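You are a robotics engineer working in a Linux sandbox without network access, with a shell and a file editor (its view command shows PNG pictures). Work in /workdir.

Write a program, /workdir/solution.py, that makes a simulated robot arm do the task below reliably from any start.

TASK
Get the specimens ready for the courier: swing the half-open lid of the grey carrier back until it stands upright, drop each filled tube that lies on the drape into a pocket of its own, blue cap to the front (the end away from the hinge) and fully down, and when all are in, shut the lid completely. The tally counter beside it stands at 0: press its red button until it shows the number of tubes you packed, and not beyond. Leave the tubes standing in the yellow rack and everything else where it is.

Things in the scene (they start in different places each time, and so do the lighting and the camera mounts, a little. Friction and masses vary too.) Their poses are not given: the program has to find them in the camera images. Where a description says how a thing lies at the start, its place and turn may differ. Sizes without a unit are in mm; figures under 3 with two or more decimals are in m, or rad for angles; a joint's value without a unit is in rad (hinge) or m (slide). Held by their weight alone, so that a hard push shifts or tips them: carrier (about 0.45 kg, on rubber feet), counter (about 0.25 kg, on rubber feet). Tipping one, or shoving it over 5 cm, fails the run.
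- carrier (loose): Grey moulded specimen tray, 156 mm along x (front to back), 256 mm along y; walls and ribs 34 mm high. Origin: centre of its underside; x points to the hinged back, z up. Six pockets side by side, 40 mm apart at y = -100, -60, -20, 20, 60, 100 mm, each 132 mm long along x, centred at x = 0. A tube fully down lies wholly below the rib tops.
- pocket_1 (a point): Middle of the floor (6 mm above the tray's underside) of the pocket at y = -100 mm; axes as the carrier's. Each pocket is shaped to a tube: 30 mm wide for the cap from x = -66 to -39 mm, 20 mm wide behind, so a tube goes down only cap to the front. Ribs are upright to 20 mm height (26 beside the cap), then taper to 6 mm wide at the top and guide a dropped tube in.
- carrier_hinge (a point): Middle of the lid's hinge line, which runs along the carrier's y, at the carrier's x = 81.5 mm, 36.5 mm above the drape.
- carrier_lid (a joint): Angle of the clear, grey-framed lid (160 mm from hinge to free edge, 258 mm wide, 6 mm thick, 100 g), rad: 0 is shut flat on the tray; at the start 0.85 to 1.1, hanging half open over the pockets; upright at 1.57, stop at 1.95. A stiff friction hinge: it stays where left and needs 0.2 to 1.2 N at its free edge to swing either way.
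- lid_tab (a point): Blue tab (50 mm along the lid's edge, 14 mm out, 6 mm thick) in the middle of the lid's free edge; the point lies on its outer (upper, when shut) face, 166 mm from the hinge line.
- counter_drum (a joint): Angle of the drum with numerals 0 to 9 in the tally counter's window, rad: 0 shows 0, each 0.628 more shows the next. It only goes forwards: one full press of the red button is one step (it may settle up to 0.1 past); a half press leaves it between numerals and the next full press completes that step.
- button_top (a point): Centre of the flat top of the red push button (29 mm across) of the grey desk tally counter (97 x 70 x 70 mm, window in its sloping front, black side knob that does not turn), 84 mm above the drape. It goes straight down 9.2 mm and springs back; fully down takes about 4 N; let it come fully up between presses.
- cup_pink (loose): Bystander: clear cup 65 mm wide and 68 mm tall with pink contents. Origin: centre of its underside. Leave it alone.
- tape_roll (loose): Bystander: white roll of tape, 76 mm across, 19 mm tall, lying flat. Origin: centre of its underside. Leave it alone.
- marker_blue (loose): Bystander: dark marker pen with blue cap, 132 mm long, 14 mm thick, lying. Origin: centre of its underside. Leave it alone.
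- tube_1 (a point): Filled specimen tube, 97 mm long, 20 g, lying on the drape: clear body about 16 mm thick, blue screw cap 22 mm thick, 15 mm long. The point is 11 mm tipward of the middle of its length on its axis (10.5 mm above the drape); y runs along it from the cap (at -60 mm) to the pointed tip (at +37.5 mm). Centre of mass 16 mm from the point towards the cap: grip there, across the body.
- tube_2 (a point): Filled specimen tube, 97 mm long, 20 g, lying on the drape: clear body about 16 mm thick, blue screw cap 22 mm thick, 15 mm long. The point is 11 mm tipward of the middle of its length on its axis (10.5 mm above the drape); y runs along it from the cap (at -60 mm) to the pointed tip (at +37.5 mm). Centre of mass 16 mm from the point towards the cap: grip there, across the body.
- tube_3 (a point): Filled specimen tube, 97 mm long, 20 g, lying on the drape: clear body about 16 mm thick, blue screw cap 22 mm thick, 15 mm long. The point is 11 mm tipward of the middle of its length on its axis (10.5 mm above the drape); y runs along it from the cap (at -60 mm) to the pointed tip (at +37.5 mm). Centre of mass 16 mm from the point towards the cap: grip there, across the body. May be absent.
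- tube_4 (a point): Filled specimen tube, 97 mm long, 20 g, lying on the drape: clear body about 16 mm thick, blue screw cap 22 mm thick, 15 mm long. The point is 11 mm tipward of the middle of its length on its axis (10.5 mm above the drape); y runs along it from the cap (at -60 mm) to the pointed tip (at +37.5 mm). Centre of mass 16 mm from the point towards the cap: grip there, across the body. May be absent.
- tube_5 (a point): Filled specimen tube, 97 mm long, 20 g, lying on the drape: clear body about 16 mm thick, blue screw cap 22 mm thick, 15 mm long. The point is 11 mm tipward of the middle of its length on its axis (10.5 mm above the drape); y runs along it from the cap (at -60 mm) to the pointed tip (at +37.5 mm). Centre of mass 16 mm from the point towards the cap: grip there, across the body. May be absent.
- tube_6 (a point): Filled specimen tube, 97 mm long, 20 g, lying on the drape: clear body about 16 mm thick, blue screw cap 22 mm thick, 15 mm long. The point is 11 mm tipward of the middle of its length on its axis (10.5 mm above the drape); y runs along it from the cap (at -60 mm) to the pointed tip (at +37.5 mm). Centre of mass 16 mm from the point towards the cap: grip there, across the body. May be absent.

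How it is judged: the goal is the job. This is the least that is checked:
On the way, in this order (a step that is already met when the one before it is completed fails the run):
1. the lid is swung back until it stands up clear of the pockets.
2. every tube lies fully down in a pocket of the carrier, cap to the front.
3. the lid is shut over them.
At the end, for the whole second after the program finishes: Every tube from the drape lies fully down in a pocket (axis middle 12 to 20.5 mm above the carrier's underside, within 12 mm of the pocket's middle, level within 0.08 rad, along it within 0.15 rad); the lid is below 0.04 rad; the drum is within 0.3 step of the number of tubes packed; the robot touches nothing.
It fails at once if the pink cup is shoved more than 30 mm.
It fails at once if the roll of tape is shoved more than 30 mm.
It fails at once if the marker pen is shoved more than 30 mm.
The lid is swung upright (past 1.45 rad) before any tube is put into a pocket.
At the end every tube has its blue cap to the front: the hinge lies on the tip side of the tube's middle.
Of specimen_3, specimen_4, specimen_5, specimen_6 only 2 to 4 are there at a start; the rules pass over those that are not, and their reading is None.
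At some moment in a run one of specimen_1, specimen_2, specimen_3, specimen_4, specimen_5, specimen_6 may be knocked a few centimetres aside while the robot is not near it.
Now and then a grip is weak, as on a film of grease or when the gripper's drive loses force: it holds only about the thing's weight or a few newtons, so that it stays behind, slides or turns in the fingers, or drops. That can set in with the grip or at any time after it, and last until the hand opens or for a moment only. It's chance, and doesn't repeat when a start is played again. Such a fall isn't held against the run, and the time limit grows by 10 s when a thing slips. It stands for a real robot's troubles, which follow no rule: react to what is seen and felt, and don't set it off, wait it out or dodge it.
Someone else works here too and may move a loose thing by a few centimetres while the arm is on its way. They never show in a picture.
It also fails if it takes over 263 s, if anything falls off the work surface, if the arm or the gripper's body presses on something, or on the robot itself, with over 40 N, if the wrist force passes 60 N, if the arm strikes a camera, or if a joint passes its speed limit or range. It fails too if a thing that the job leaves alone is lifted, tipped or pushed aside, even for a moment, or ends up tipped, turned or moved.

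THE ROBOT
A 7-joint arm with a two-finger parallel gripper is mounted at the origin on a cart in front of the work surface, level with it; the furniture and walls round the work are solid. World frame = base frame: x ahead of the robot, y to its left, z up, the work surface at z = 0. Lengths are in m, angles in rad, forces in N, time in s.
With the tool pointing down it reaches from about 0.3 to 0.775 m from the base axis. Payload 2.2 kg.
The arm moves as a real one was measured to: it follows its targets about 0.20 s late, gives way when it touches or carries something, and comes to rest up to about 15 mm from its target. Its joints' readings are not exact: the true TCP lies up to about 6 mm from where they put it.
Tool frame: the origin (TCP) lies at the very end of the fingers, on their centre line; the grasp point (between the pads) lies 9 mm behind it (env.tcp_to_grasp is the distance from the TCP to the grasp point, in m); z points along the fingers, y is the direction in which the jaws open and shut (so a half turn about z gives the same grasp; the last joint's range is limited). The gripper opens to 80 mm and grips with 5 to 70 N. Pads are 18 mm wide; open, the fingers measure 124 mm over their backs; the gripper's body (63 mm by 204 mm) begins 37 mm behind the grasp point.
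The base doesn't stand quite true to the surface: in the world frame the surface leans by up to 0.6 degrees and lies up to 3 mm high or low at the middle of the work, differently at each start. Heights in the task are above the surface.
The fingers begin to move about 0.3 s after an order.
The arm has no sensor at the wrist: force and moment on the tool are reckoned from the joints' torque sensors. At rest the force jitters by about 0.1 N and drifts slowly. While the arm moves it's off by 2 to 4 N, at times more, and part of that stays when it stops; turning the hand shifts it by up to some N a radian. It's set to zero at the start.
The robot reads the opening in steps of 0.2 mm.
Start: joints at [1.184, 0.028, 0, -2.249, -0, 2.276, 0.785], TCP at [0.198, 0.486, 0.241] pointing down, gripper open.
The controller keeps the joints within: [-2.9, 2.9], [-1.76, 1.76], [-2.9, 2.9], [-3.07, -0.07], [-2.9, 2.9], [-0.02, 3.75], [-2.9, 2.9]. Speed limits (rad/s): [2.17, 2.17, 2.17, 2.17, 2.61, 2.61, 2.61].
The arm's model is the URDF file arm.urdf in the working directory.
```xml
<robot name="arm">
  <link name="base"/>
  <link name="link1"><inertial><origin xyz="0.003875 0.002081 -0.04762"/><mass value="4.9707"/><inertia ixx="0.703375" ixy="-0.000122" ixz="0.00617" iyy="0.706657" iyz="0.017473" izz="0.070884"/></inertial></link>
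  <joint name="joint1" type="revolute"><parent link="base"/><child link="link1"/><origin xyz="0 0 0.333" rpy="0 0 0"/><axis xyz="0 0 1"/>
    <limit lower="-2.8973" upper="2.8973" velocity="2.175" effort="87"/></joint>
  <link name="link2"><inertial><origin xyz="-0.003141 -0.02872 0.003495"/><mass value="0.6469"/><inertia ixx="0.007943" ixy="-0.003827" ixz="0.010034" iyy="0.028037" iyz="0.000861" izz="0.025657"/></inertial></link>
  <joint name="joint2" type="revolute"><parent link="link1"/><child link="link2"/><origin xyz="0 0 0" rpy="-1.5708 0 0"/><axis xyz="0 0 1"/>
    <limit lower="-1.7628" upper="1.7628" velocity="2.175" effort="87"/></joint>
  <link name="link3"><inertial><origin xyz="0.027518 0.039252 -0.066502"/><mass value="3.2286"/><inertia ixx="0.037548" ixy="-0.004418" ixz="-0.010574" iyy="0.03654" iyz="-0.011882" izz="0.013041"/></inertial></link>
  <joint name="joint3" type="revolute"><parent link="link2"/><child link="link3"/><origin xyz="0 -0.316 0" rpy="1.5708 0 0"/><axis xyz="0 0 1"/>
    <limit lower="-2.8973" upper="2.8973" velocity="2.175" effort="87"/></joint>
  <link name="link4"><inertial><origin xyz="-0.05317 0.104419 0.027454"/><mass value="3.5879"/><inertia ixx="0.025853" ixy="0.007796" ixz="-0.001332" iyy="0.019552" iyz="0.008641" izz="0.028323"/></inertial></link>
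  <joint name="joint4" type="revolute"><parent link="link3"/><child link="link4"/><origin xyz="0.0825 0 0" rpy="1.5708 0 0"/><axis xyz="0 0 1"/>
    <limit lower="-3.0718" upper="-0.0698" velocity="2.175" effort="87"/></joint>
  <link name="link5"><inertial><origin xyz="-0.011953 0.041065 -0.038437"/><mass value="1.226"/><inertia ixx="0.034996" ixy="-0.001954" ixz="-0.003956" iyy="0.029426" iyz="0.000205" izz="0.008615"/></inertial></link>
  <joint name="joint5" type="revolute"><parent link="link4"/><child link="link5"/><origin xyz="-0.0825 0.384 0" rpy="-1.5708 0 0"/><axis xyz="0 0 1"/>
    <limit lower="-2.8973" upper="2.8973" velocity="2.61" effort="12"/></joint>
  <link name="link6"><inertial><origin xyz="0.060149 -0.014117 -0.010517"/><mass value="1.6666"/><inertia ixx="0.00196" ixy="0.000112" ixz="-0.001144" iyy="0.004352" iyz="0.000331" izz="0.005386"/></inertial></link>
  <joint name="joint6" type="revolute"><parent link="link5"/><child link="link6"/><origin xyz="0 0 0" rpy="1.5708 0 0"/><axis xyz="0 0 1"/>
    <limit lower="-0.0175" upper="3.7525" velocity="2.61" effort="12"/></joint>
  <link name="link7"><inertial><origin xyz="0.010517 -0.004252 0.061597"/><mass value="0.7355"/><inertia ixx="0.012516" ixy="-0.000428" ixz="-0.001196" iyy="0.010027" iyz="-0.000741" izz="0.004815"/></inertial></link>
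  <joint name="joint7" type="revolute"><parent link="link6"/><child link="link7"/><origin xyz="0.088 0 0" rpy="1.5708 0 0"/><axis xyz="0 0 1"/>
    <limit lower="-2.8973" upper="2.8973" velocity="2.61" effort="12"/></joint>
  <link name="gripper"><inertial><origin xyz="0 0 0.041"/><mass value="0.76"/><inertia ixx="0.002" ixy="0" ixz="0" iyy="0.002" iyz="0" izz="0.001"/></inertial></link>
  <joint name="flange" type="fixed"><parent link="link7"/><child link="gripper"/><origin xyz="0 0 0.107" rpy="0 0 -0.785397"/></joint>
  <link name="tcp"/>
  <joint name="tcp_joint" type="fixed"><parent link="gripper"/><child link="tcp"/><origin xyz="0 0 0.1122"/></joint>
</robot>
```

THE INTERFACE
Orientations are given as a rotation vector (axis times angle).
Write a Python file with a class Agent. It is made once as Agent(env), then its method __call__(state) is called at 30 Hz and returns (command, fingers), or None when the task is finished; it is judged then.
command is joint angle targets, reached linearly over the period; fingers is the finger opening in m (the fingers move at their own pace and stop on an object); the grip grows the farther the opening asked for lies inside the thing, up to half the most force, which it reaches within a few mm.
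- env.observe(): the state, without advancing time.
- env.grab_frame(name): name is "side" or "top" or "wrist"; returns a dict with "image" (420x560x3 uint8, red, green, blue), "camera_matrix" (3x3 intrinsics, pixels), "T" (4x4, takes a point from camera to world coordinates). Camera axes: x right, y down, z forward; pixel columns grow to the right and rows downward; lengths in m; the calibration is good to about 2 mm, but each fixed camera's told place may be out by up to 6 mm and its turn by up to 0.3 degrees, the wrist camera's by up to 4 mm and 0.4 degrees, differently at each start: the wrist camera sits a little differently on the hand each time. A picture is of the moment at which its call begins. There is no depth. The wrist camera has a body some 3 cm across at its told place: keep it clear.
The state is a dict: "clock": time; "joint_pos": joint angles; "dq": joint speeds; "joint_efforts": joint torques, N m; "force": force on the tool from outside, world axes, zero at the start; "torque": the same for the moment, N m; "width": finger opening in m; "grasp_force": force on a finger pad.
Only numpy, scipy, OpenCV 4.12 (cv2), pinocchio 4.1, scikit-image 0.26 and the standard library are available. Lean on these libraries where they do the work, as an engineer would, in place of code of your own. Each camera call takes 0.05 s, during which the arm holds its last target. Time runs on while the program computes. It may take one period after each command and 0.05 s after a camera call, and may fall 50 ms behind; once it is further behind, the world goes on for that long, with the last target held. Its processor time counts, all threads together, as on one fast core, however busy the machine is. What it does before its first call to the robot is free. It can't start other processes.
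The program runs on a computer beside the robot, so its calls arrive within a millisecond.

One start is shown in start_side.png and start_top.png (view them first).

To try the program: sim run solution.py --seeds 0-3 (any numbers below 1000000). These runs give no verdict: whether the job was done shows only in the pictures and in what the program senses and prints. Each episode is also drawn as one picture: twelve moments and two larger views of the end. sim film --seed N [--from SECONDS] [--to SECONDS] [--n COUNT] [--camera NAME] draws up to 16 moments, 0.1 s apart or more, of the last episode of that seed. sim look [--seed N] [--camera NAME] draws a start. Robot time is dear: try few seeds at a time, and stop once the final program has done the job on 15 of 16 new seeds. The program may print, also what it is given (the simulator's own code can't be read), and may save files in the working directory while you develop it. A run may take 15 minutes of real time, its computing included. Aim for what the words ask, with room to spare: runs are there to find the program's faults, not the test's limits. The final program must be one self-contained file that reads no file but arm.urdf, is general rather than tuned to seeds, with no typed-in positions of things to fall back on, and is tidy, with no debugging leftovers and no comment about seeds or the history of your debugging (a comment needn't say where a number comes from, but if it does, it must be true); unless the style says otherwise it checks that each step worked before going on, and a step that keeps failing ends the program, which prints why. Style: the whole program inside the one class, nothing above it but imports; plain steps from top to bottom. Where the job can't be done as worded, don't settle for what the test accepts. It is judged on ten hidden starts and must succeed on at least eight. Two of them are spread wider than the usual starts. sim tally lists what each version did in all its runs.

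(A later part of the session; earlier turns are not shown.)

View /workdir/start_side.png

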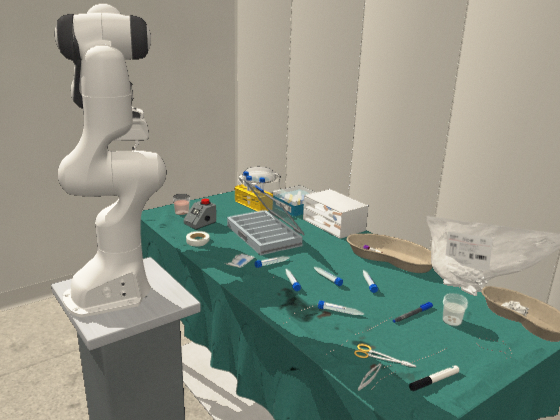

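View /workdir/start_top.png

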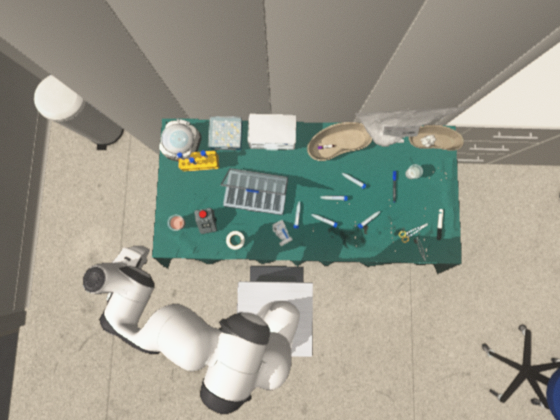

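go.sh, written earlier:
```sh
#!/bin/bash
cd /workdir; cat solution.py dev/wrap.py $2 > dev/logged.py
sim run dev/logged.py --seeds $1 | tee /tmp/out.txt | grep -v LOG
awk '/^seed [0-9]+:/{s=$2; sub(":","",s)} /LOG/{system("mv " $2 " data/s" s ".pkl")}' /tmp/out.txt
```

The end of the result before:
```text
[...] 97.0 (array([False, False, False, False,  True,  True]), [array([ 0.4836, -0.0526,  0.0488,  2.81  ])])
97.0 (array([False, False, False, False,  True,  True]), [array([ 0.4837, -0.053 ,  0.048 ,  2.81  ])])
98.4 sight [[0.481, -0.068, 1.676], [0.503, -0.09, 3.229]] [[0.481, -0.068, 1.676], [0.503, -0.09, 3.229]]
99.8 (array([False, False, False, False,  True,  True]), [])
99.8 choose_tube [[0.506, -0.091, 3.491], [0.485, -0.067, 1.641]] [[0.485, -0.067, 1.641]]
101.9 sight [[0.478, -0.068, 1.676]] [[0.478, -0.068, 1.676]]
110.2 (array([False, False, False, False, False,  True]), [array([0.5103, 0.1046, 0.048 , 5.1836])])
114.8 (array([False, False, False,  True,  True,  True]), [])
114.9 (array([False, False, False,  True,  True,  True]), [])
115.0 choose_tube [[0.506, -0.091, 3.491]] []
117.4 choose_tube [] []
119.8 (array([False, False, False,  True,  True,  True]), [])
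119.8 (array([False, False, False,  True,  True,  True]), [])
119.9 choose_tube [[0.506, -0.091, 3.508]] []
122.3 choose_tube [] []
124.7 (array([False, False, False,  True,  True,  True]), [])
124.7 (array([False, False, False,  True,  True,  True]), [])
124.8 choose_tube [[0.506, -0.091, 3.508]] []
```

```bash
cd /workdir; cat > /tmp/g.py <<'E'
import sys; sys.path.insert(0,'dev')
from off import *
it=[]
for s in (8,20,22,38,11,33):
    F=[f for f in load(s)[0] if f['by'] in('sight','pick') and f['T'][2,3]>.18]; 
    f=min(F,key=lambda f:a.distance(a.hand_pose(f['st']),[.38,-.33] if s!=22 else [.52,-.49])); v=replay(f); im=cv2.GaussianBlur(f['image'].astype(np.float32),(3,3),.5)+2
    r=(im[...,1]-im[...,0])/(im[...,1]+im[...,0]); o=f['image'].copy(); o[r<.136]=(255,255,0); o[r<.09]=(255,128,0); o[r<.05]=(255,0,0)
    it+=[(s,f['image']),(s,o)]
sheet(it,'/tmp/m.png',4,.8)
E
python3 /tmp/g.py
```

View /tmp/m.png

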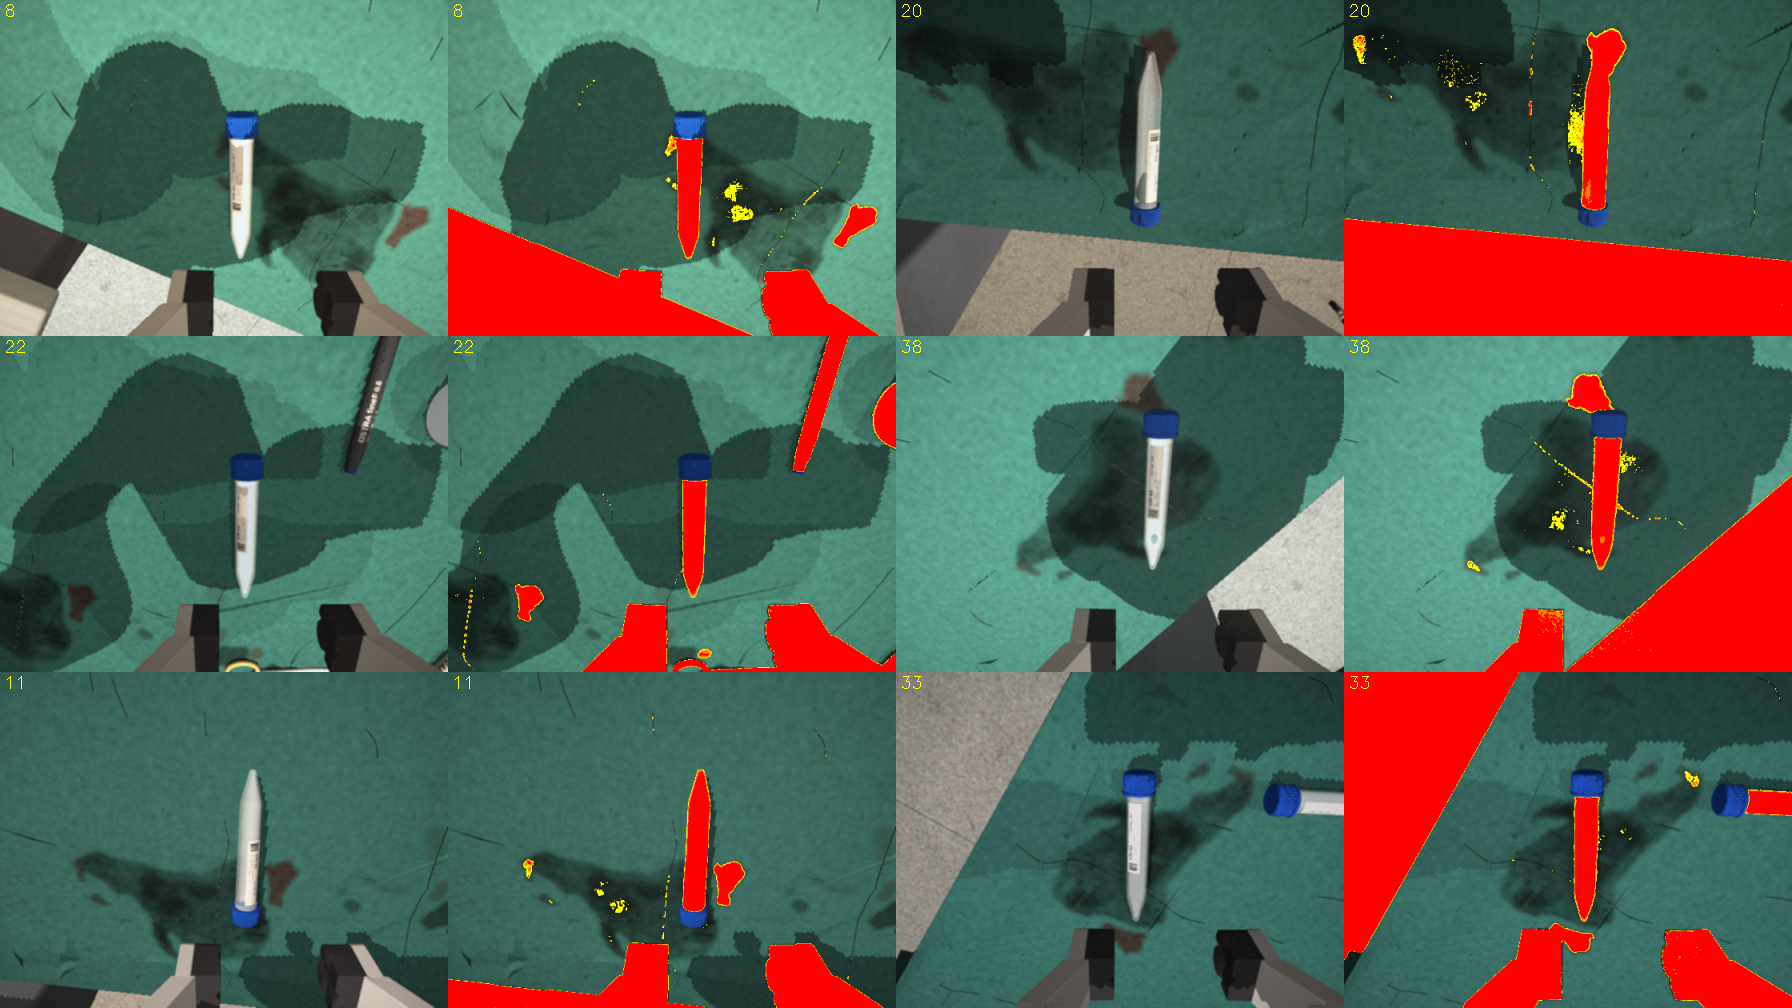

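```bash
cd /workdir; python3 - <<'E'
exec(open('dev/ed.py').read())
rep('from scipy.spatial import cKDTree\n','from scipy.spatial import cKDTree\nfrom skimage.morphology import remove_small_objects\n')
rep('''points) < 0.4, np.ones((3, 3)))
''','''points) < 0.1, np.ones((3, 3)))
        covered = remove_small_objects(covered, max_size=65)  # specks and stains
''')
rep('''        return max(np.minimum.reduce([half_x - np.abs(p[:, 0] - x), half_y - np.abs(p[:, 1] - y),
                                      p[:, 2] - underside]).max(initial=0)
                   for p, x, y, half_x, half_y, underside in boxes)
''','''        depths = [np.minimum.reduce([half_x - np.abs(p[:, 0] - x), half_y - np.abs(p[:, 1] - y),
                                     p[:, 2] - underside]).max(initial=0)
                  for p, x, y, half_x, half_y, underside in boxes]
        return max(1.5 * depths[0], *depths)  # the fingertips have the least room to spare
''')
method('plan_nudge','''
    def plan_nudge(self, tube, clutter):
        """The push (start, end, lowest, highest) that should leave a tube easiest to grip, or None if none helps."""
        rest = self.support_height(tube)
        columns = self.around_tube(tube, clutter)
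        others = clutter[~self.on_tube(tube, clutter, 0.008)]
        # In the tube's frame: point and height pushed at, direction, and the cap's place and turn afterwards.
        pushes = [((0.0075, 0, 0), np.pi, (-0.04, 0), 0), ((-0.09, 0, 0), 0, (0.04, 0), 0),
                  ((-0.0075, 0, 0.016), 0, (0.04, 0), 0)]
        for side in (-1, 1):
            pushes += [((0, -0.011 * side, 0), side * np.pi / 2, (-0.01, 0.04 * side), 0.55 * side),
                       ((-0.036, -0.008 * side, 0), side * np.pi / 2, (0, 0.04 * side), 0),
                       ((-0.060, -0.008 * side, 0), side * np.pi / 2, (0, 0), -0.55 * side)]
        best = self.plan_grip(tube, clutter)[0] - 1, None
        for point, direction, cap, turn in pushes:
            moved = np.r_[self.to_world(tube, [*cap, 0]), tube[3] + turn]
            if any(self.on_tube(pose, columns[columns[:, 2] > rest + 0.005], -0.003).any()
                   for pose in (moved, (moved + tube) / 2)):
                continue
            outcome = min(self.plan_grip(moved, others)[0], self.plan_grip(2 * moved - tube, others)[0] + 2)
            line, height = np.r_[self.to_world(tube, point), tube[3] + direction], rest + point[2]
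            for twist, offset in itertools.product(np.arange(16) * np.pi / 8, (0, -0.008, 0.008)):
                half = 0.009 * abs(np.cos(twist)) + 0.015 * abs(np.sin(twist))
                yaw = self.wrist_yaw(line, line[3] + twist)
                poses = [self.at_height([*self.to_world(line, [step - half, offset, 0]), yaw], height)
                         for step in (-0.009, 0.015, 0.04)]
                if all(self.within_wrist_range(pose) and np.linalg.norm(pose[:2]) < self.REACH for pose in poses):
                    squeeze = max(self.overlap(pose, 0.0, columns) for pose in poses)
                    cost = outcome + 400 * squeeze + 50 * abs(offset) + 0.5 * abs(np.sin(2 * twist))
                    if squeeze < 0.009 and cost < best[0]:
                        best = cost, (poses[0], poses[-1], height - 0.008 * (rest < 0.01), height + 0.011)
        return best[1]
''')
rep('self.push(*nudge, rest - 0.01 * on_drape, rest + 0.011)','self.push(*nudge)')
save()
E
python3 - <<'E'
import sys; sys.path.insert(0,'dev')
from off import *
F=load(22)[0]; replay(F[0]); replay(F[1]); a.survey()
f=min(F,key=lambda f:abs(f['st']['clock']-36.1)); v=replay(f); a.pose=v['hand']; a.opening=.04; T=a.find_loose_tubes(v)
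c=a.find_clutter(v,T[0],.17); t0=time.time(); print(a.plan_grip(T[0],c),a.plan_nudge(T[0],c),time.time()-t0)
E
sed -i 's/t=\[t for t in s.find_loose_tubes(s.look(.top.)) if s.distance(t,s.pose)>.1\]\[0\]/t=max(s.find_loose_tubes(s.look("top")),key=lambda t:s.distance(t,s.carrier))/; s/\[-.03,.045,0\]); g=np.r_\[p,s.wrist_yaw(p,t\[3\])\]/[-.03,.045,0]); g=np.r_[p,s.wrist_yaw(p,t[3])]/; s/not in (1,3)/not in (1,2)/; s/if s.k==1 else .048/if s.k==1 else .050/' dev/injC.py; dev/go.sh 22 dev/injC.py
```

```text
(np.float64(11.536015985218675), array([ 0.5401, -0.088 , -0.0018,  3.194 ]), np.float64(0.038), np.float64(0.019226693308697793)) (array([ 0.5355, -0.0963,  0.0142, -1.5184]), array([ 0.4866, -0.0988,  0.0142, -1.5184]), np.float64(0.007999999999999834), np.float64(0.026999999999999833)) 0.9337892532348633
seed 22: ran (236.88 s, 2.75 s of it while the program computed)
  peaks (forces smoothed over 0.04 s; joint_speed as a share of its limit): {'wrist_N': 12.17, 'joint_speed': 0.71}
  printed:
    22 s, INJECT by wall.
    35 s, pack next tube: the tube does not lie fully down in a pocket.
    45 s, INJECT by tube.
    60 s, pack next tube: the tube does not lie fully down in a pocket.
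    76 s, the carrier's outline is not to be seen.
    87 s, pack next tube: 1 of 4 tubes are packed and no other shows.
    95 s, pack next tube: a finger landed on something beside the tube.
    104 s, nudging a hemmed-in tube clear.
    123 s, the carrier's outline is not to be seen.
    140 s, the carrier's outline is not to be seen.
    151 s, pack next tube: 3 of 4 tubes are packed and no other shows.
    158 s, nudging a hemmed-in tube clear.
    177 s, pack next tube: the tube is not held fit for a pocket.
    Done: 4 tubes packed, lid shut, button pressed 4 times.
seed 22 drawn, picture: /workdir/pics/film_17_22.png
1 run
```

```bash
cd /workdir; python3 dev/pickf.py 22:92,103,112,156,167,177,186,212,236
```

View /tmp/m.png

```bash
cd /workdir; sed -n 405,760p solution.py;  awk 'length>120{print FILENAME": "FNR}' solution.py
```

```bash
cd /workdir; sed -n 760,1020p solution.py
```

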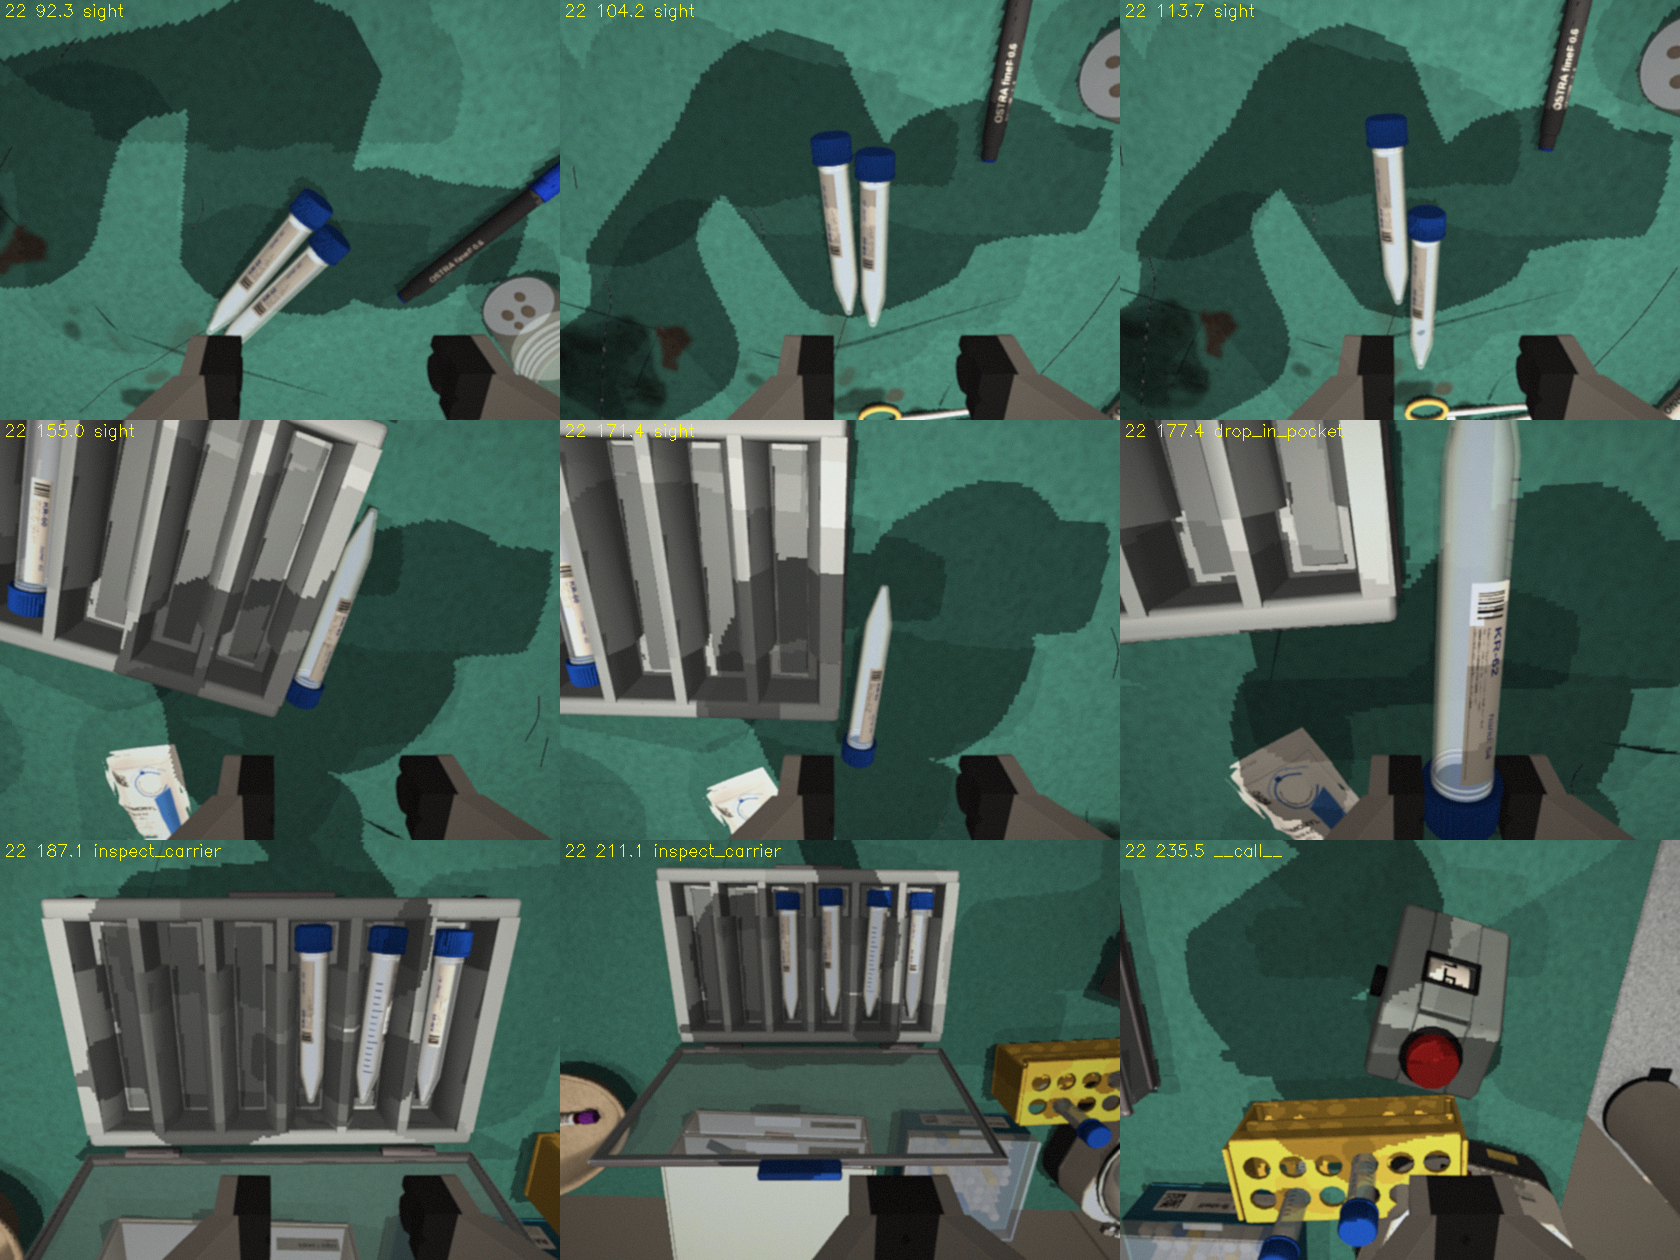

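```text
                return above
        raise RuntimeError("the fingers could not be lined up with the button")

    # ------------------------------------------------------------------ checks

    def inspect_carrier(self, x, y, height):
        """Finds the carrier afresh from above, in case it was moved. Returns the view."""
        lost = False
        for _ in range(4):
            viewpoint = self.over_carrier(-0.06, 0.02, 0.34) if lost else self.over_carrier(x, y, height)
            if not np.allclose(self.pose, viewpoint, atol=0.008):
                yield from self.travel(viewpoint)
            view, before = self.look("wrist"), self.carrier
            try:
                self.carrier = self.fit_carrier(view, self.search_carrier(view, before, 0.24, 0.5), [0, 1, 2, 3])
            except RuntimeError:
                lost = True
                continue
            if not lost and self.distance(before, self.carrier) < (0.013 if height < 0.2 else 0.03):
                return view
            lost = False
        raise RuntimeError("the carrier is not to be seen")

    def track_carrier(self, view):
        """Refines the carrier's place from close by, or from above if it seems moved. True if the hand stayed."""
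        try:
            pose = self.fit_carrier(view, self.carrier, [0, 1])
            if self.distance(pose, self.carrier) < 0.009:
                self.carrier = pose
                return True
        except RuntimeError as why:
            self.report(why)
        yield from self.inspect_carrier(0.0, 0.02, 0.17)
        return False

    def inspect_lid(self):
        """Measures the lid's angle, looking first where its tab is expected and then along its arc."""
        for angle in (self.lid, 1.0, 1.5, 1.9):
            x = max(self.lid_point(angle, self.TAB_END)[0] - 0.07, -0.04)
            lid = self.measure_lid((yield from self.inspect_carrier(x, 0.04, 0.30)))
            if lid is not None:
                self.lid = lid
                return
        raise RuntimeError("the lid's blue tab is not to be seen")

    def inspect_pockets(self):
        self.filled, strays = self.sort_carried_tubes((yield from self.inspect_carrier(0.0, 0.02, 0.16)))
        self.strays = [tube for tube in strays if not self.disproved(tube)]

    def sort_carried_tubes(self, view):
        """Which pockets hold a tube fully down, cap to the front, and the tubes that lie astray on the tray."""
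        filled, strays = np.zeros(len(self.POCKETS_Y), bool), []
        on_ribs = self.carrier[2] + self.WALL_TOP + self.CAP_RADIUS
        for tube in self.find_tubes(view, self.carrier[2] + self.SEAT_Z, contrast=-np.inf):
            # A cap that is not fully down is nearer and tilted, so it looks much bigger.
            area = np.sum(self.sample(view, "blue", self.grid(tube, 0.017, 0.0005, tube[2])) > 0.14) * 0.0005 ** 2
            raised = area > 1.33 * 2 * self.CAP_RADIUS * self.CAP_LENGTH
            pocket = self.pocket_under(tube, 0.007)
            stray = np.r_[self.on_plane(view, self.project(view, tube[:3]), on_ribs - 0.008)[:2], on_ribs, tube[3]]
            body = self.to_world(stray, [-self.CAP_TO_GRIP, 0, 0])
            if pocket is not None and not raised and -0.063 < self.to_local(self.carrier, tube[:3])[0] < -0.044:
                filled[pocket] = True
            elif self.on_carrier(tube[:3], 0.0) or raised and self.on_carrier(body, 0.0):
                strays.append(stray)
        return filled, strays

    def pocket_under(self, tube, tolerance):
        """The pocket along which a tube lies with its cap to the front, or None."""
        offsets = np.abs(self.POCKETS_Y - self.to_local(self.carrier, tube[:3])[1])
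        along = np.cos(tube[3] - self.carrier[3]) < -np.cos(0.17)
        return offsets.argmin() if along and offsets.min() < tolerance else None

    def shut_in(self, tube, lid_angle):
        """Whether the hand lacks room at a tube while the lid is upright, and has more at the given angle."""
        squeeze = self.plan_grip(tube, self.clutter[:0], self.UPRIGHT)[3]
        return squeeze > 0.004 and self.plan_grip(tube, self.clutter[:0], lid_angle)[3] < squeeze - 0.002

    def holding(self):
        return self.opening == 0 and 0.010 < self.state["width"] < 0.028

    def disproved(self, tube):
        return sum(self.distance(tube, miss) < 0.02 for miss in self.misses) >= 2

    # ------------------------------------------------------------------ seeing

    def look(self, camera):
        """A picture as maps of how drape-like, blue, red, pale and warm each pixel is, with its projection."""
        hand = self.hand_pose(self.env.observe())
        frame = self.env.grab_frame(camera)
        red, green, blue = cv2.split(cv2.GaussianBlur(frame["image"].astype(np.float32), (3, 3), 0.5) + 2)
        place = np.array(frame["T"])
        if camera == "top":
            place[:3, 3] += self.camera_shift
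        view = {"hand": hand, "eye": place[:3, 3],
                "projection": frame["camera_matrix"] @ np.linalg.inv(place)[:3],
                "blue": (blue - np.maximum(red, green)) / (blue + green),
                "red": (red - np.maximum(green, blue)) / (red + green),
                "pale": np.log(red), "warm": np.log(red / blue)}
        view["drape"] = np.clip(((green - red) / (green + red) - 0.08) / 0.14, 0, 1) * (view["blue"] < 0.1)
        if camera == "wrist":  # the rows from the fingertips down say nothing about the drape
            view["drape"][int(self.project(view, self.to_world(hand, [0.016, 0, 0]))[1]):] = np.nan
        return view

    def search_carrier(self, view, near, span, turn):
        """Rough pose of the carrier: a rectangle of its size with drape before it and at its sides."""
        step, best = 0.004, (-np.inf, None)
        points = self.grid(near, span, step, near[2] + self.WALL_TOP)
        solid = np.nan_to_num(1 - 2 * self.sample(view, "drape", points))
        patch = self.grid([0, 0], 0.18, step, 0)
        for yaw in near[3] + np.arange(-turn, turn + 0.01, 0.05):
            x, y, _ = np.moveaxis(self.to_local([0, 0, 0, yaw], patch), -1, 0)
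            outside = np.maximum(np.abs(x) - self.HALF_DEPTH, np.abs(y) - self.HALF_WIDTH)
            inner = (outside < 0) * np.where((outside > -0.016) & (x < 0.04), 4, 1)
            ring = (outside > 0) & (outside < 0.016) & (x < 0.04)
            score = cv2.filter2D(solid, -1, inner / inner.sum() - ring / ring.sum(),
                                 borderType=cv2.BORDER_CONSTANT)
            if score.max() > best[0]:
                best = score.max(), np.r_[points.reshape(-1, 3)[score.argmax(), :2], near[2], yaw]
        if best[0] < 0.9:
            raise RuntimeError("the carrier is not to be seen")
        return best[1]

    def carrier_edges(self, view, pose):
        """Pixels where the drape meets the carrier's front and sides, with each one's model edge."""
        eye, pixels, edges = self.to_local(pose, view["eye"]), [], []
        offsets = np.arange(-0.018, 0.018, 0.0005)
        front = [(-self.HALF_DEPTH, y, -1, 0) for y in np.arange(-0.11, 0.111, 0.005) if abs(y) > 0.036]
        sides = [(x, s * self.HALF_WIDTH, 0, s) for x in np.arange(-0.065, 0.05, 0.005) for s in (-1, 1)]
        for x, y, *normal in front + sides:
            z = 0.003 if (eye[:2] - [x, y]) @ normal > 0 else self.WALL_TOP
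            line = self.to_world(pose, [x, y, z] + np.outer(offsets, [*normal, 0]))
            rise = np.nan_to_num(ndimage.gaussian_filter1d(self.sample(view, "drape", line), 3, order=1))
            if rise.max() > 0.06:
                inner, edge, outer = self.project(view, line[[0, rise.argmax(), -1]])
                pixels.append(edge - 0.7 * (outer - inner) / np.linalg.norm(outer - inner))  # blur widens it
                edges.append([x, y, z, *normal])
        normals = [edge[3:] for edge in edges]
        supported = [normals.count(normal) > 3 for normal in normals]
        return np.array(pixels)[supported], np.array(edges)[supported]

    def fit_carrier(self, view, guess, free):
        """The carrier's pose, with the free components of the guess fitted to its outline."""
        pose = guess.copy()

        def misfit(values):
            pose[free] = values
            seen = self.to_local(pose, self.on_plane(view, pixels, pose[2] + edges[:, 2]))
            across = np.sum((seen - edges[:, :3])[:, :2] * edges[:, 3:], axis=1)
            return 1000 * np.r_[across, 0.05 * (pose - guess)[:3]]

        for _ in range(2):
            pixels, edges = self.carrier_edges(view, pose)
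            if len(edges) < 5 * len(free):
                raise RuntimeError("the carrier's outline is not to be seen")
            pose[free] = least_squares(misfit, pose[free], loss="soft_l1", f_scale=0.5, x_scale=0.01).x
        return pose

    def measure_lid(self, view):
        """The lid angle that puts the whole width of the tab where the picture is blue, or None."""
        angles = np.arange(-0.1, 2.0, 0.01)
        tabs = [[[self.lid_point(angle, radius, y) for radius in (0.163, 0.167, 0.171)]
                 for y in np.linspace(-0.017, 0.017, 7)] for angle in angles]
        blue = np.nan_to_num(self.sample(view, "blue", self.to_world(self.carrier, tabs)))
        score = ndimage.gaussian_filter1d(np.clip(blue, 0, 0.3).mean(axis=2).min(axis=1), 3)
        return angles[score.argmax()] if score.max() > 0.1 else None

    def find_blobs(self, view, colour, threshold, z):
        """Whole patches of a colour, laid on the plane at z, each as (points, middle, width, length)."""
        labels, _ = ndimage.label(view[colour] > threshold)
        for label, window in enumerate(ndimage.find_objects(labels), 1):
            pixels = np.argwhere(labels[window] == label)[:, ::-1] + [window[1].start, window[0].start]
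            if len(pixels) >= 5 and pixels.min() > 0 and np.all(pixels.max(axis=0)[::-1] + 1 < labels.shape):
                points = self.on_plane(view, pixels, z)
                yield points, points.mean(axis=0), *sorted(cv2.minAreaRect(np.float32(points[:, :2]))[1])

    def find_caps(self, view, z):
        """Middles of the cap-sized blue patches; one twice as long may be two caps that touch."""
        caps = []
        for points, middle, width, length in self.find_blobs(view, "blue", 0.14, z):
            if width > 0.006 and 0.011 < length < 0.036:
                caps.append(middle)
            elif width > 0.006 and 0.036 <= length < 0.065:
                along = (points - middle) @ np.linalg.eigh(np.cov(points.T))[1][:, -1]
                caps += [points[sign * along > np.max(sign * along) - 0.02].mean(axis=0) for sign in (-1, 1)]
        return caps

    def find_tubes(self, view, z, contrast=0.3):
        """Poses of the caps from which a pale bar of a tube's size leads away."""
        yaws = np.radians(np.arange(360))
        across = np.array([-0.004, 0, 0.004, -0.013, 0.013, -0.033, 0.033])
        bars = (1j * across - np.linspace(0.013, 0.072, 16)[:, None]) * np.exp(1j * yaws)[:, None, None]
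        bars = np.stack([bars.real, bars.imag, np.zeros(bars.shape)], axis=-1)
        tubes = []
        for cap in self.find_caps(view, z):
            pale = self.sample(view, "pale", cap + bars)
            body = pale[..., :3].mean(axis=-1)
            ridge = body - pale[..., 3:5].max(axis=-1)
            if self.expect_pairs:
                ridge = np.fmax(ridge, 0.6 * (body - np.minimum(pale[..., 3:5], pale[..., 5:]).max(axis=-1)))
            score, paleness = (ndimage.gaussian_filter1d(values.mean(axis=1), 2.5, mode="wrap") for values in
                               (np.clip(np.nan_to_num(ridge), -0.2, 0.8), np.nan_to_num(body, nan=np.nanmedian(pale))))
            best = np.argmax(score + 2 * paleness * (score > score.max() - 0.3))  # tubes are paler than lit ribs
            if score[best] > contrast:
                tubes.append(np.r_[cap, yaws[best]])
        return tubes

    def find_loose_tubes(self, view):
        """The tubes that lie on the drape within reach."""
        z = self.carrier[2] + self.CAP_RADIUS
        tab = self.to_world(self.carrier, self.lid_point(self.lid, 0.167))
        tab = self.on_plane(view, self.project(view, tab), z)
        tubes = []
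        for tube in self.find_tubes(view, z):
            around = np.nan_to_num(self.sample(view, "drape", self.grid(tube, 0.04, 0.005, z)), nan=0.5)
            if (around.mean() > 0.3 and np.linalg.norm(tube[:2]) < self.REACH + 0.07
                    and not self.on_carrier(tube[:3], 0.0) and self.distance(tube, tab) > 0.03):
                tubes.append(tube)
        return tubes

    def fit_nearest_cap(self, view):
        """Middle, in the hand's frame, of the cap that looks biggest, from the place and size of its outline."""
        hand, blue = view["hand"], np.uint8(view["blue"] > 0.2)
        _, radius, _, pixel = cv2.minMaxLoc(cv2.distanceTransform(blue, cv2.DIST_L2, 5))
        if radius < 10:
            return None
        outline = np.vstack(cv2.findContours(blue, cv2.RETR_EXTERNAL, cv2.CHAIN_APPROX_NONE)[0])[:, 0]
        outline = outline[np.linalg.norm(outline - pixel, axis=1) < 1.7 * radius]
        angles = np.linspace(0, 2 * np.pi, 72, endpoint=False)
        normals = np.array([np.cos(angles), np.sin(angles)])
        rims = 0.975 * self.cap_rims()  # the ribbed, rounded cap looks a little smaller than its full size

        def misfit(middle):
            extent = np.max(self.project(view, self.to_world(hand, middle + rims)) @ normals, axis=0)
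            return np.max(outline @ normals - extent, axis=1)

        guess = self.to_local(hand, self.on_plane(view, np.array(pixel), hand[2] + 0.008))
        return least_squares(misfit, guess, loss="cauchy", f_scale=1.5, x_scale=0.01).x

    def measure_held_cap(self, view):
        """Where the held tube's cap is in the hand's frame; fails unless the tube sits level and straight."""
        if not self.holding():
            raise RuntimeError("the tube fell out of the fingers")
        cap = self.fit_nearest_cap(view)
        if cap is None or not np.all(np.abs(cap - [0.045, 0, 0.007]) < [0.030, 0.009, 0.011]):
            raise RuntimeError("the tube is not held fit for a pocket")
        return cap

    def find_button(self, view, z):
        """Middle of the reddest patch of the button's size within reach, or None."""
        patches = [(np.median(self.sample(view, "red", points)), middle)
                   for points, middle, width, length in self.find_blobs(view, "red", 0.37, z)
                   if 0.018 < width and length < 0.042 and np.linalg.norm(middle[:2]) < self.REACH + 0.05]
        return max(patches, key=lambda patch: patch[0])[1] if patches else None

    def find_clutter(self, view, middle, span):
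        """Low columns wherever something other than drape shows."""
        points = self.grid(middle, span, 0.003, self.carrier[2] + 0.01)
        points = points[points[:, 0, 0] > 0.15]
        covered = ndimage.binary_opening(self.sample(view, "drape", points) < 0.1, np.ones((3, 3)))
        covered = remove_small_objects(covered, max_size=65)  # specks and stains
        return points[covered] * [1, 1, 0] + [0, 0, 0.02]

    def carve_scenery(self, top, side):
        """Bulky things other than the carrier: each column grows until a camera sees drape through it."""
        points = self.grid([0, 0], self.REACH + 0.15, 0.006, 0)
        bulky = ndimage.binary_opening(self.sample(top, "drape", points) < 0.5, np.ones((6, 6)))
        growing = bulky & (points[..., 0] > 0.28) & ~self.on_carrier(points, 0.03)
        warmth = self.sample(top, "warm", points)
        brown = np.abs(warmth - np.median(warmth[self.on_carrier(points, 0)]) - 0.36) < 0.16
        dish = ndimage.binary_opening(ndimage.binary_fill_holes(brown), np.ones((11, 11)))
        dish = ndimage.binary_dilation(dish, np.ones((3, 3)), iterations=5)
        for _ in range(25):
            points[growing, 2] += 0.005
            growing &= ~dish | (points[..., 2] < 0.039)  # the brown pulp dishes are shallow
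            for view in (top, side):
                growing[growing] = ~(self.sample(view, "drape", points[growing]) > 0.5)
        return points[points[..., 2] > 0.03]

    # ------------------------------------------------------------------ planning

    def obstacles(self, lid_angle=None):
        """Columns for the scenery, the tray and the lid, which stands as it does now unless an angle is given."""
        ys = np.linspace(-self.HALF_WIDTH, self.HALF_WIDTH, 44)
        tray = [[x, y, self.WALL_TOP] for x in np.linspace(-self.HALF_DEPTH, self.HINGE_X + 0.004, 28) for y in ys]
        lid = [self.lid_point(lid_angle or self.lid, radius, y) for y in ys
               for radius in np.linspace(0, self.TAB_END if abs(y) < 0.03 else self.LID_LENGTH, 12)]
        return np.vstack([self.scenery, self.to_world(self.carrier * [1, 1, 0, 1], tray + lid)])

    def overlap(self, pose, opening, columns):
        """How deep any column reaches into the room that the hand needs at a pose; 0 if none does."""
        columns = columns[columns[:, 2] > pose[2] - self.level]
        hand = self.to_local(pose, columns + [0, 0, self.level])
        arm = self.to_local([*pose[:3], np.arctan2(pose[1], pose[0])], columns + [0, 0, self.level])
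        boxes = [  # columns, middle x and y, half sizes, height of the underside
            (hand, 0, 0, 0.014, opening / 2 + 0.020, 0.0),  # fingertips
            (hand, 0, 0, 0.016, opening / 2 + 0.027, 0.021),  # fingers
            (hand, 0, 0, 0.042, 0.113, 0.040),  # gripper's body
            (hand, 0.065, 0.019, 0.047, 0.030, 0.065),  # wrist camera
            (hand, 0, 0, 0.055, 0.055, 0.105),  # wrist
            (arm, -0.09, 0.035, 0.060, 0.100, 0.160)]  # end of the forearm
        if self.holding():
            boxes.append((hand, -0.005, 0, 0.062, 0.018, 0.0))
        depths = [np.minimum.reduce([half_x - np.abs(p[:, 0] - x), half_y - np.abs(p[:, 1] - y),
                                     p[:, 2] - underside]).max(initial=0)
                  for p, x, y, half_x, half_y, underside in boxes]
        return max(1.5 * depths[0], *depths)  # the fingertips have the least room to spare

    def around_tube(self, tube, clutter, lid_angle=None):
        """The columns near a tube, without the tube itself."""
        columns = np.vstack([self.obstacles(lid_angle), clutter[~self.on_tube(tube, clutter, 0.008)]])
        return columns[np.linalg.norm(columns[:, :2] - tube[:2], axis=1) < 0.22]

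    def plan_grip(self, tube, clutter, lid_angle=None, turn_cost=0):
        """The best grip as (cost, pose, opening, squeeze), where squeeze is what the hand lacks of its room.

        Best is square across the centre of mass with the camera over the cap. Where that has no room, the
        grip moves along the tube or comes askew, so that the closing fingers turn the tube. Grips at the very
        end or the other way round come last, as the tube must then be set down and gripped again.
        """
        rest = self.support_height(tube)
        columns = self.around_tube(tube, clutter, lid_angle)
        outline = [[x, side * (self.CAP_RADIUS if x > -0.008 else 0.008), 0]
                   for x in np.arange(self.CAP_LENGTH / 2, -0.09, -0.001) for side in (-1, 1)]
        skews = (0, -0.18, 0.18, -0.4, 0.4, -0.6, 0.6, -0.8, 0.8, -0.95, 0.95)
        slides = (0, -0.007, 0.007, -0.013, 0.016, 0.026, 0.036, -self.CAP_TO_GRIP)
        options = sorted((4 * (flip or abs(slide) > 0.03) + 2.5 * abs(skew) + 50 * abs(slide) + 100 * (0.011 - play),
                          flip, skew, slide, play)
                         for flip, skew, slide, play in itertools.product((0, 1), skews, slides, (0.011, 0.007)))
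        best = np.inf, None, None, np.inf
        for cost, flip, skew, slide, play in options:
            if cost >= best[0]:
                break
            grip = self.to_world(tube, [-self.CAP_TO_GRIP - slide, 0, 0])
            grip = self.at_height([*grip, self.wrist_yaw(grip, tube[3] + skew + np.pi * flip)], rest)
            grip[:3] = self.to_world(grip, [0, -np.median(self.side_errors), 0])
            if not self.within_wrist_range(grip):
                continue
            x, y, _ = np.abs(self.to_local([-self.CAP_TO_GRIP - slide, 0, 0, skew], outline)).T
            opening = min(2 * (y[x < 0.012].max() + play), 0.08)
            depth = max(self.overlap(grip, opening, columns), np.linalg.norm(grip[:2]) - self.REACH)
            x, y, z = self.to_local([*grip[:2], rest, tube[3] + skew / 2], columns).T
            swept = (z > 0.002) & (np.abs(x - slide + 0.005) < 0.05) & (np.abs(y) < 0.01 + np.abs(x * np.tan(skew / 2)))
            cost += 600 * depth + 5 * (skew != 0 and swept.any())
            cost += turn_cost * max(abs(grip[3] - self.pose[3]) - 1, 0)
            if cost < best[0]:
                best = cost, grip, opening, depth
        return best

    def plan_nudge(self, tube, clutter):
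        """The push (start, end, lowest, highest) that should leave a tube easiest to grip, or None if none helps."""
        rest = self.support_height(tube)
        columns = self.around_tube(tube, clutter)
        others = clutter[~self.on_tube(tube, clutter, 0.008)]
        # In the tube's frame: point and height pushed at, direction, and the cap's place and turn afterwards.
        pushes = [((0.0075, 0, 0), np.pi, (-0.04, 0), 0), ((-0.09, 0, 0), 0, (0.04, 0), 0),
                  ((-0.0075, 0, 0.016), 0, (0.04, 0), 0)]
```

```text
                  ((-0.0075, 0, 0.016), 0, (0.04, 0), 0)]
        for side in (-1, 1):
            pushes += [((0, -0.011 * side, 0), side * np.pi / 2, (-0.01, 0.04 * side), 0.55 * side),
                       ((-0.036, -0.008 * side, 0), side * np.pi / 2, (0, 0.04 * side), 0),
                       ((-0.060, -0.008 * side, 0), side * np.pi / 2, (0, 0), -0.55 * side)]
        best = self.plan_grip(tube, clutter)[0] - 1, None
        for point, direction, cap, turn in pushes:
            moved = np.r_[self.to_world(tube, [*cap, 0]), tube[3] + turn]
            if any(self.on_tube(pose, columns[columns[:, 2] > rest + 0.005], -0.003).any()
                   for pose in (moved, (moved + tube) / 2)):
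                continue
            outcome = min(self.plan_grip(moved, others)[0], self.plan_grip(2 * moved - tube, others)[0] + 2)
            line, height = np.r_[self.to_world(tube, point), tube[3] + direction], rest + point[2]
            for twist, offset in itertools.product(np.arange(16) * np.pi / 8, (0, -0.008, 0.008)):
                half = 0.009 * abs(np.cos(twist)) + 0.015 * abs(np.sin(twist))
                yaw = self.wrist_yaw(line, line[3] + twist)
                poses = [self.at_height([*self.to_world(line, [step - half, offset, 0]), yaw], height)
                         for step in (-0.009, 0.015, 0.04)]
                if all(self.within_wrist_range(pose) and np.linalg.norm(pose[:2]) < self.REACH for pose in poses):
                    squeeze = max(self.overlap(pose, 0.0, columns) for pose in poses)
                    cost = outcome + 400 * squeeze + 50 * abs(offset) + 0.5 * abs(np.sin(2 * twist))
                    if squeeze < 0.009 and cost < best[0]:
                        best = cost, (poses[0], poses[-1], height - 0.008 * (rest < 0.01), height + 0.011)
        return best[1]

    def travel(self, goal, columns=None):
        """Goes to a pose by the lowest route on which the hand and a held tube clear all obstacles."""
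        columns = (self.obstacles() if columns is None else columns) + [0, 0, 0.012]
        start, opening = self.pose, max(self.opening, self.state["width"])
        if np.allclose(start, goal, atol=0.001):
            return

        def clear(pose):  # straight above either end the hand has no less room than at that end
            return (any(self.distance(pose, end) + 0.1 * abs(pose[3] - end[3]) < 0.003 for end in (start, goal))
                    or np.linalg.norm(pose[:2]) > 0.28 and self.overlap(pose, opening, columns) == 0)

        routes = [[goal]]
        for z in np.linspace(max(start[2], goal[2]), max(start[2], goal[2], self.level + 0.25), 4):
            up, down = np.r_[start[:2], z, start[3]], np.r_[goal[:2], z, goal[3]]
            routes += [[up, (up + down) / 2 * [inward, inward, 1, 1], down, goal] if inward else [up, down, goal]
                       for inward in (0, 0.85)]
        for route in routes[:-1]:
            poses = [pose for a, b in itertools.pairwise([start] + route) for pose in
                     np.linspace(a, b, 2 + int(np.linalg.norm((b - a) * [1, 1, 1, 0.1]) / 0.02))]
            if all(clear(pose) for pose in poses):
                break
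        yield from self.move(*route)

    # ------------------------------------------------------------------ moving

    def move(self, *waypoints, speed=0.28, settle=0.3):
        """Moves along straight lines through the waypoints, rounding the corners a little."""
        legs, end, last = [], 0.0, 0.0
        for a, b in itertools.pairwise([self.pose, *waypoints]):
            length, turn = np.linalg.norm((b - a)[:3]), abs(b[3] - a[3])
            if length + turn > 1e-5:
                duration = max(0.25 + 1.9 * np.sqrt(length), length / speed, 0.25 + turn / 1.1)
                legs.append((end - 0.4 * min(last, duration), duration, b - a))
                end, last = legs[-1][0] + duration, duration
        if legs:
            times = np.arange(self.PERIOD, end + self.PERIOD, self.PERIOD)
            yield from self.follow(self.pose + sum(np.outer(self.ease((times - begin) / duration), change)
                                                   for begin, duration, change in legs))
            yield from self.wait(settle)

    def rise(self, height):
        if self.pose[2] < self.level + height:
            yield from self.move(self.at_height(self.pose, height), settle=0.15)

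    def follow(self, poses):
        """Plays poses, one per period or as much slower as the joints need; stops at a collision."""
        path = [np.r_[self.target, self.pose]]
        for pose in poses:
            path.append(np.r_[self.solve_joints(pose, path[-1][:7]), pose])
        path[1:-1] = ndimage.gaussian_filter1d(path, 1.5, axis=0, mode="nearest")[1:-1]
        load = np.max(np.abs(np.diff(path, axis=0))[:, :7] / self.PERIOD / self.model.velocityLimit)
        count = int(np.ceil(len(poses) * max(1.0, load / 0.7)))
        for point in CubicSpline(np.linspace(0, 1, len(path)), path)(np.linspace(0, 1, count + 1)[1:]):
            self.target, self.pose = point[:7], point[7:]
            before = np.linalg.norm(self.state["force"])
            yield
            if min(before, np.linalg.norm(self.state["force"])) > 22:
                self.halt()
                raise RuntimeError("the hand ran into something")

    def creep(self, depth, pad_force=0.3, speed=0.025):
        """Lowers the hand until the pads or the arm feel something. Returns that height, or None."""
        force = self.state["force"][2]
        for _ in range(int(depth / speed / self.PERIOD)):
            yield from self.follow([self.pose - [0, 0, speed * self.PERIOD, 0]])
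            if self.state["grasp_force"] > pad_force or self.state["force"][2] > force + 8:
                self.halt()
                return self.pose[2] - self.level
        return None

    def touch_down(self, depth, pad_force=0.3, speed=0.025):
        """Lowers the empty fingers until they meet something. Returns its height."""
        height = yield from self.creep(depth, pad_force, speed)
        if height is None:
            raise RuntimeError("the fingers met nothing")
        return height

    def halt(self):
        self.pose = self.hand_pose()
        self.target = self.solve_joints(self.pose, self.target)
        self.past_targets = [self.target] * 4

    def set_fingers(self, opening):
        self.opening = opening
        yield from self.wait(0.45 + abs(self.state["width"] - max(opening, 0.012)) / 0.09)

    def wait(self, seconds):
        for _ in range(round(seconds / self.PERIOD)):
            yield

    def servo(self):
        """The command that keeps the springy arm on its target against inertia, damping and friction."""
        self.past_targets = self.past_targets[1:] + [self.target]
        due, older, old, new = self.past_targets
        speed = (new - old) / self.PERIOD
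        acceleration = np.clip((new - 2 * old + older) / self.PERIOD ** 2, -5, 5)
        error = due - self.state["joint_pos"]
        if np.abs(speed).max() < 0.3:
            self.trim = np.clip(self.trim + self.PERIOD * np.tanh(error / 0.0015), -0.5, 0.5)
        jacobian = pin.computeFrameJacobian(self.model, self.data, new, self.flange, pin.LOCAL_WORLD_ALIGNED)
        stiffness = jacobian.T * self.TOOL_STIFFNESS @ jacobian + self.JOINT_STIFFNESS
        damping = jacobian.T * self.TOOL_DAMPING @ jacobian + self.JOINT_DAMPING
        torque = (pin.crba(self.model, self.data, new) @ acceleration + damping @ speed
                  + self.FRICTION * (0.8 * np.tanh((error + 0.5 * speed) / 0.0015) + self.trim)
                  + jacobian[2] * (self.UNBALANCED_WEIGHT - self.press_force))
        command = new + 0.3 * np.clip(error, -0.03, 0.03) + np.linalg.solve(stiffness, torque)
        return np.clip(command, self.model.lowerPositionLimit + 0.03, self.model.upperPositionLimit - 0.03)

    def solve_joints(self, pose, guess):
        """Joint angles for a hand pose. The elbow stays up unless the last joint runs out of range."""
        radius = np.linalg.norm(pose[:2])
        place = np.r_[pose[:2] * min(1, (self.REACH + 0.012) / radius), pose[2]]
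        goal = pin.SE3(pin.rpy.rpyToMatrix(np.pi, 0, pose[3]), place)
        excess = pose[3] - np.arctan2(pose[1], pose[0]) - self.YAW_RANGE[1]
        joints, free = guess.copy(), [0, 1, 3, 4, 5, 6]
        joints[2] = np.clip(excess, 0, 0.6) * np.clip(6 * (radius - 0.37), 0, 1.2)
        if joints[2] == 0:
            joints[4], free = 0, [0, 1, 3, 5, 6]
        for _ in range(20):
            jacobian = pin.computeFrameJacobian(self.model, self.data, joints, self.tcp)[:, free]
            error = pin.log6(self.tool_frame(joints).actInv(goal)).vector
            if np.abs(error).max() < 2e-5:
                return np.clip(joints, self.model.lowerPositionLimit + 0.06, self.model.upperPositionLimit - 0.06)
            joints[free] += np.linalg.solve(jacobian.T @ jacobian + 1e-5 * np.eye(len(free)), jacobian.T @ error)
        raise RuntimeError("the place is out of the arm's reach")

    def tool_frame(self, joints):
        pin.forwardKinematics(self.model, self.data, np.array(joints))
        return pin.updateFramePlacement(self.model, self.data, self.tcp)

    def hand_pose(self, state=None):
        tool = self.tool_frame((state or self.state)["joint_pos"])
        yaw = np.arctan2(tool.rotation[1, 0], tool.rotation[0, 0])
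        return np.r_[tool.translation, self.wrist_yaw(tool.translation, yaw)]

    # ------------------------------------------------------------------ geometry

    def wrist_yaw(self, place, yaw):
        """The yaw, give or take whole turns, that is nearest the middle of the wrist's range at a place."""
        middle = np.arctan2(place[1], place[0]) + np.mean(self.YAW_RANGE)
        return middle + (yaw - middle + np.pi) % (2 * np.pi) - np.pi

    def within_wrist_range(self, pose):
        return self.YAW_RANGE[0] < pose[3] - np.arctan2(pose[1], pose[0]) < self.YAW_RANGE[1]

    def at_height(self, pose, height):
        return np.array([pose[0], pose[1], self.level + height, pose[3]])

    def over_carrier(self, x, y, height):
        """A hand pose in the carrier's frame, with the camera on the side away from the lid."""
        return self.at_height([*self.to_world(self.carrier, [x, y, 0]), self.carrier[3] + np.pi], height)

    def on_carrier(self, points, margin):
        local = np.abs(self.to_local(self.carrier, points))
        return (local[..., 0] < self.HALF_DEPTH + margin) & (local[..., 1] < self.HALF_WIDTH + margin)

    def on_tube(self, tube, points, margin):
        local = np.abs(self.to_local(tube, points) + [(self.TUBE_LENGTH - self.CAP_LENGTH) / 2, 0, 0])
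        return (local[..., 0] < self.TUBE_LENGTH / 2 + margin) & (local[..., 1] < 0.008 + margin)

    def lid_point(self, angle, radius, y=0.0):
        return [self.HINGE_X - radius * np.cos(angle), y, self.HINGE_Z + radius * np.sin(angle)]

    def cap_rims(self):
        return np.array([[end * self.CAP_LENGTH / 2, self.CAP_RADIUS * np.cos(angle), self.CAP_RADIUS * np.sin(angle)]
                         for end in (-1, 1) for angle in np.linspace(0, 2 * np.pi, 48, endpoint=False)])

    def support_height(self, tube):
        """Height above the drape of what a tube lies on."""
        return tube[2] - self.carrier[2] - self.CAP_RADIUS

    def nearest(self, things, place, within):
        close = [thing for thing in things if self.distance(thing, place) < within]
        return min(close, key=lambda thing: self.distance(thing, place), default=None)

    def ramp(self, start, end, seconds):
        return start + (end - start) * self.ease(np.linspace(0, 1, round(seconds / self.PERIOD)))

    def sample(self, view, name, points):
        """A view's map at points in space; NaN outside the picture."""
        pixels = np.moveaxis(self.project(view, points), -1, 0)[::-1]
        return ndimage.map_coordinates(view[name], pixels, order=1, cval=np.nan)

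    @staticmethod
    def project(view, points):
        rays = points @ view["projection"][:, :3].T + view["projection"][:, 3]
        return rays[..., :2] / np.maximum(rays[..., 2:], 1e-6)

    @staticmethod
    def on_plane(view, pixels, z):
        inverse = np.linalg.inv(view["projection"][:, :3])
        rays = pixels @ inverse[:, :2].T + inverse[:, 2]
        return view["eye"] + rays * ((z - view["eye"][2]) / rays[..., 2])[..., None]

    @staticmethod
    def grid(middle, span, step, z):
        offsets = np.arange(-span, span + step / 2, step)
        return np.stack(np.broadcast_arrays(middle[0] + offsets[:, None], middle[1] + offsets, z), axis=-1)

    @staticmethod
    def to_world(pose, points):
        return np.asarray(points) @ pin.rpy.rpyToMatrix(0, 0, pose[3]).T + pose[:3]

    @staticmethod
    def to_local(pose, points):
        return (np.asarray(points) - pose[:3]) @ pin.rpy.rpyToMatrix(0, 0, pose[3])

    @staticmethod
    def distance(a, b):
        return np.hypot(a[0] - b[0], a[1] - b[1])

    @staticmethod
    def ease(share):
        share = np.clip(share, 0, 1)
        return share ** 3 * (10 - 15 * share + 6 * share ** 2)
```

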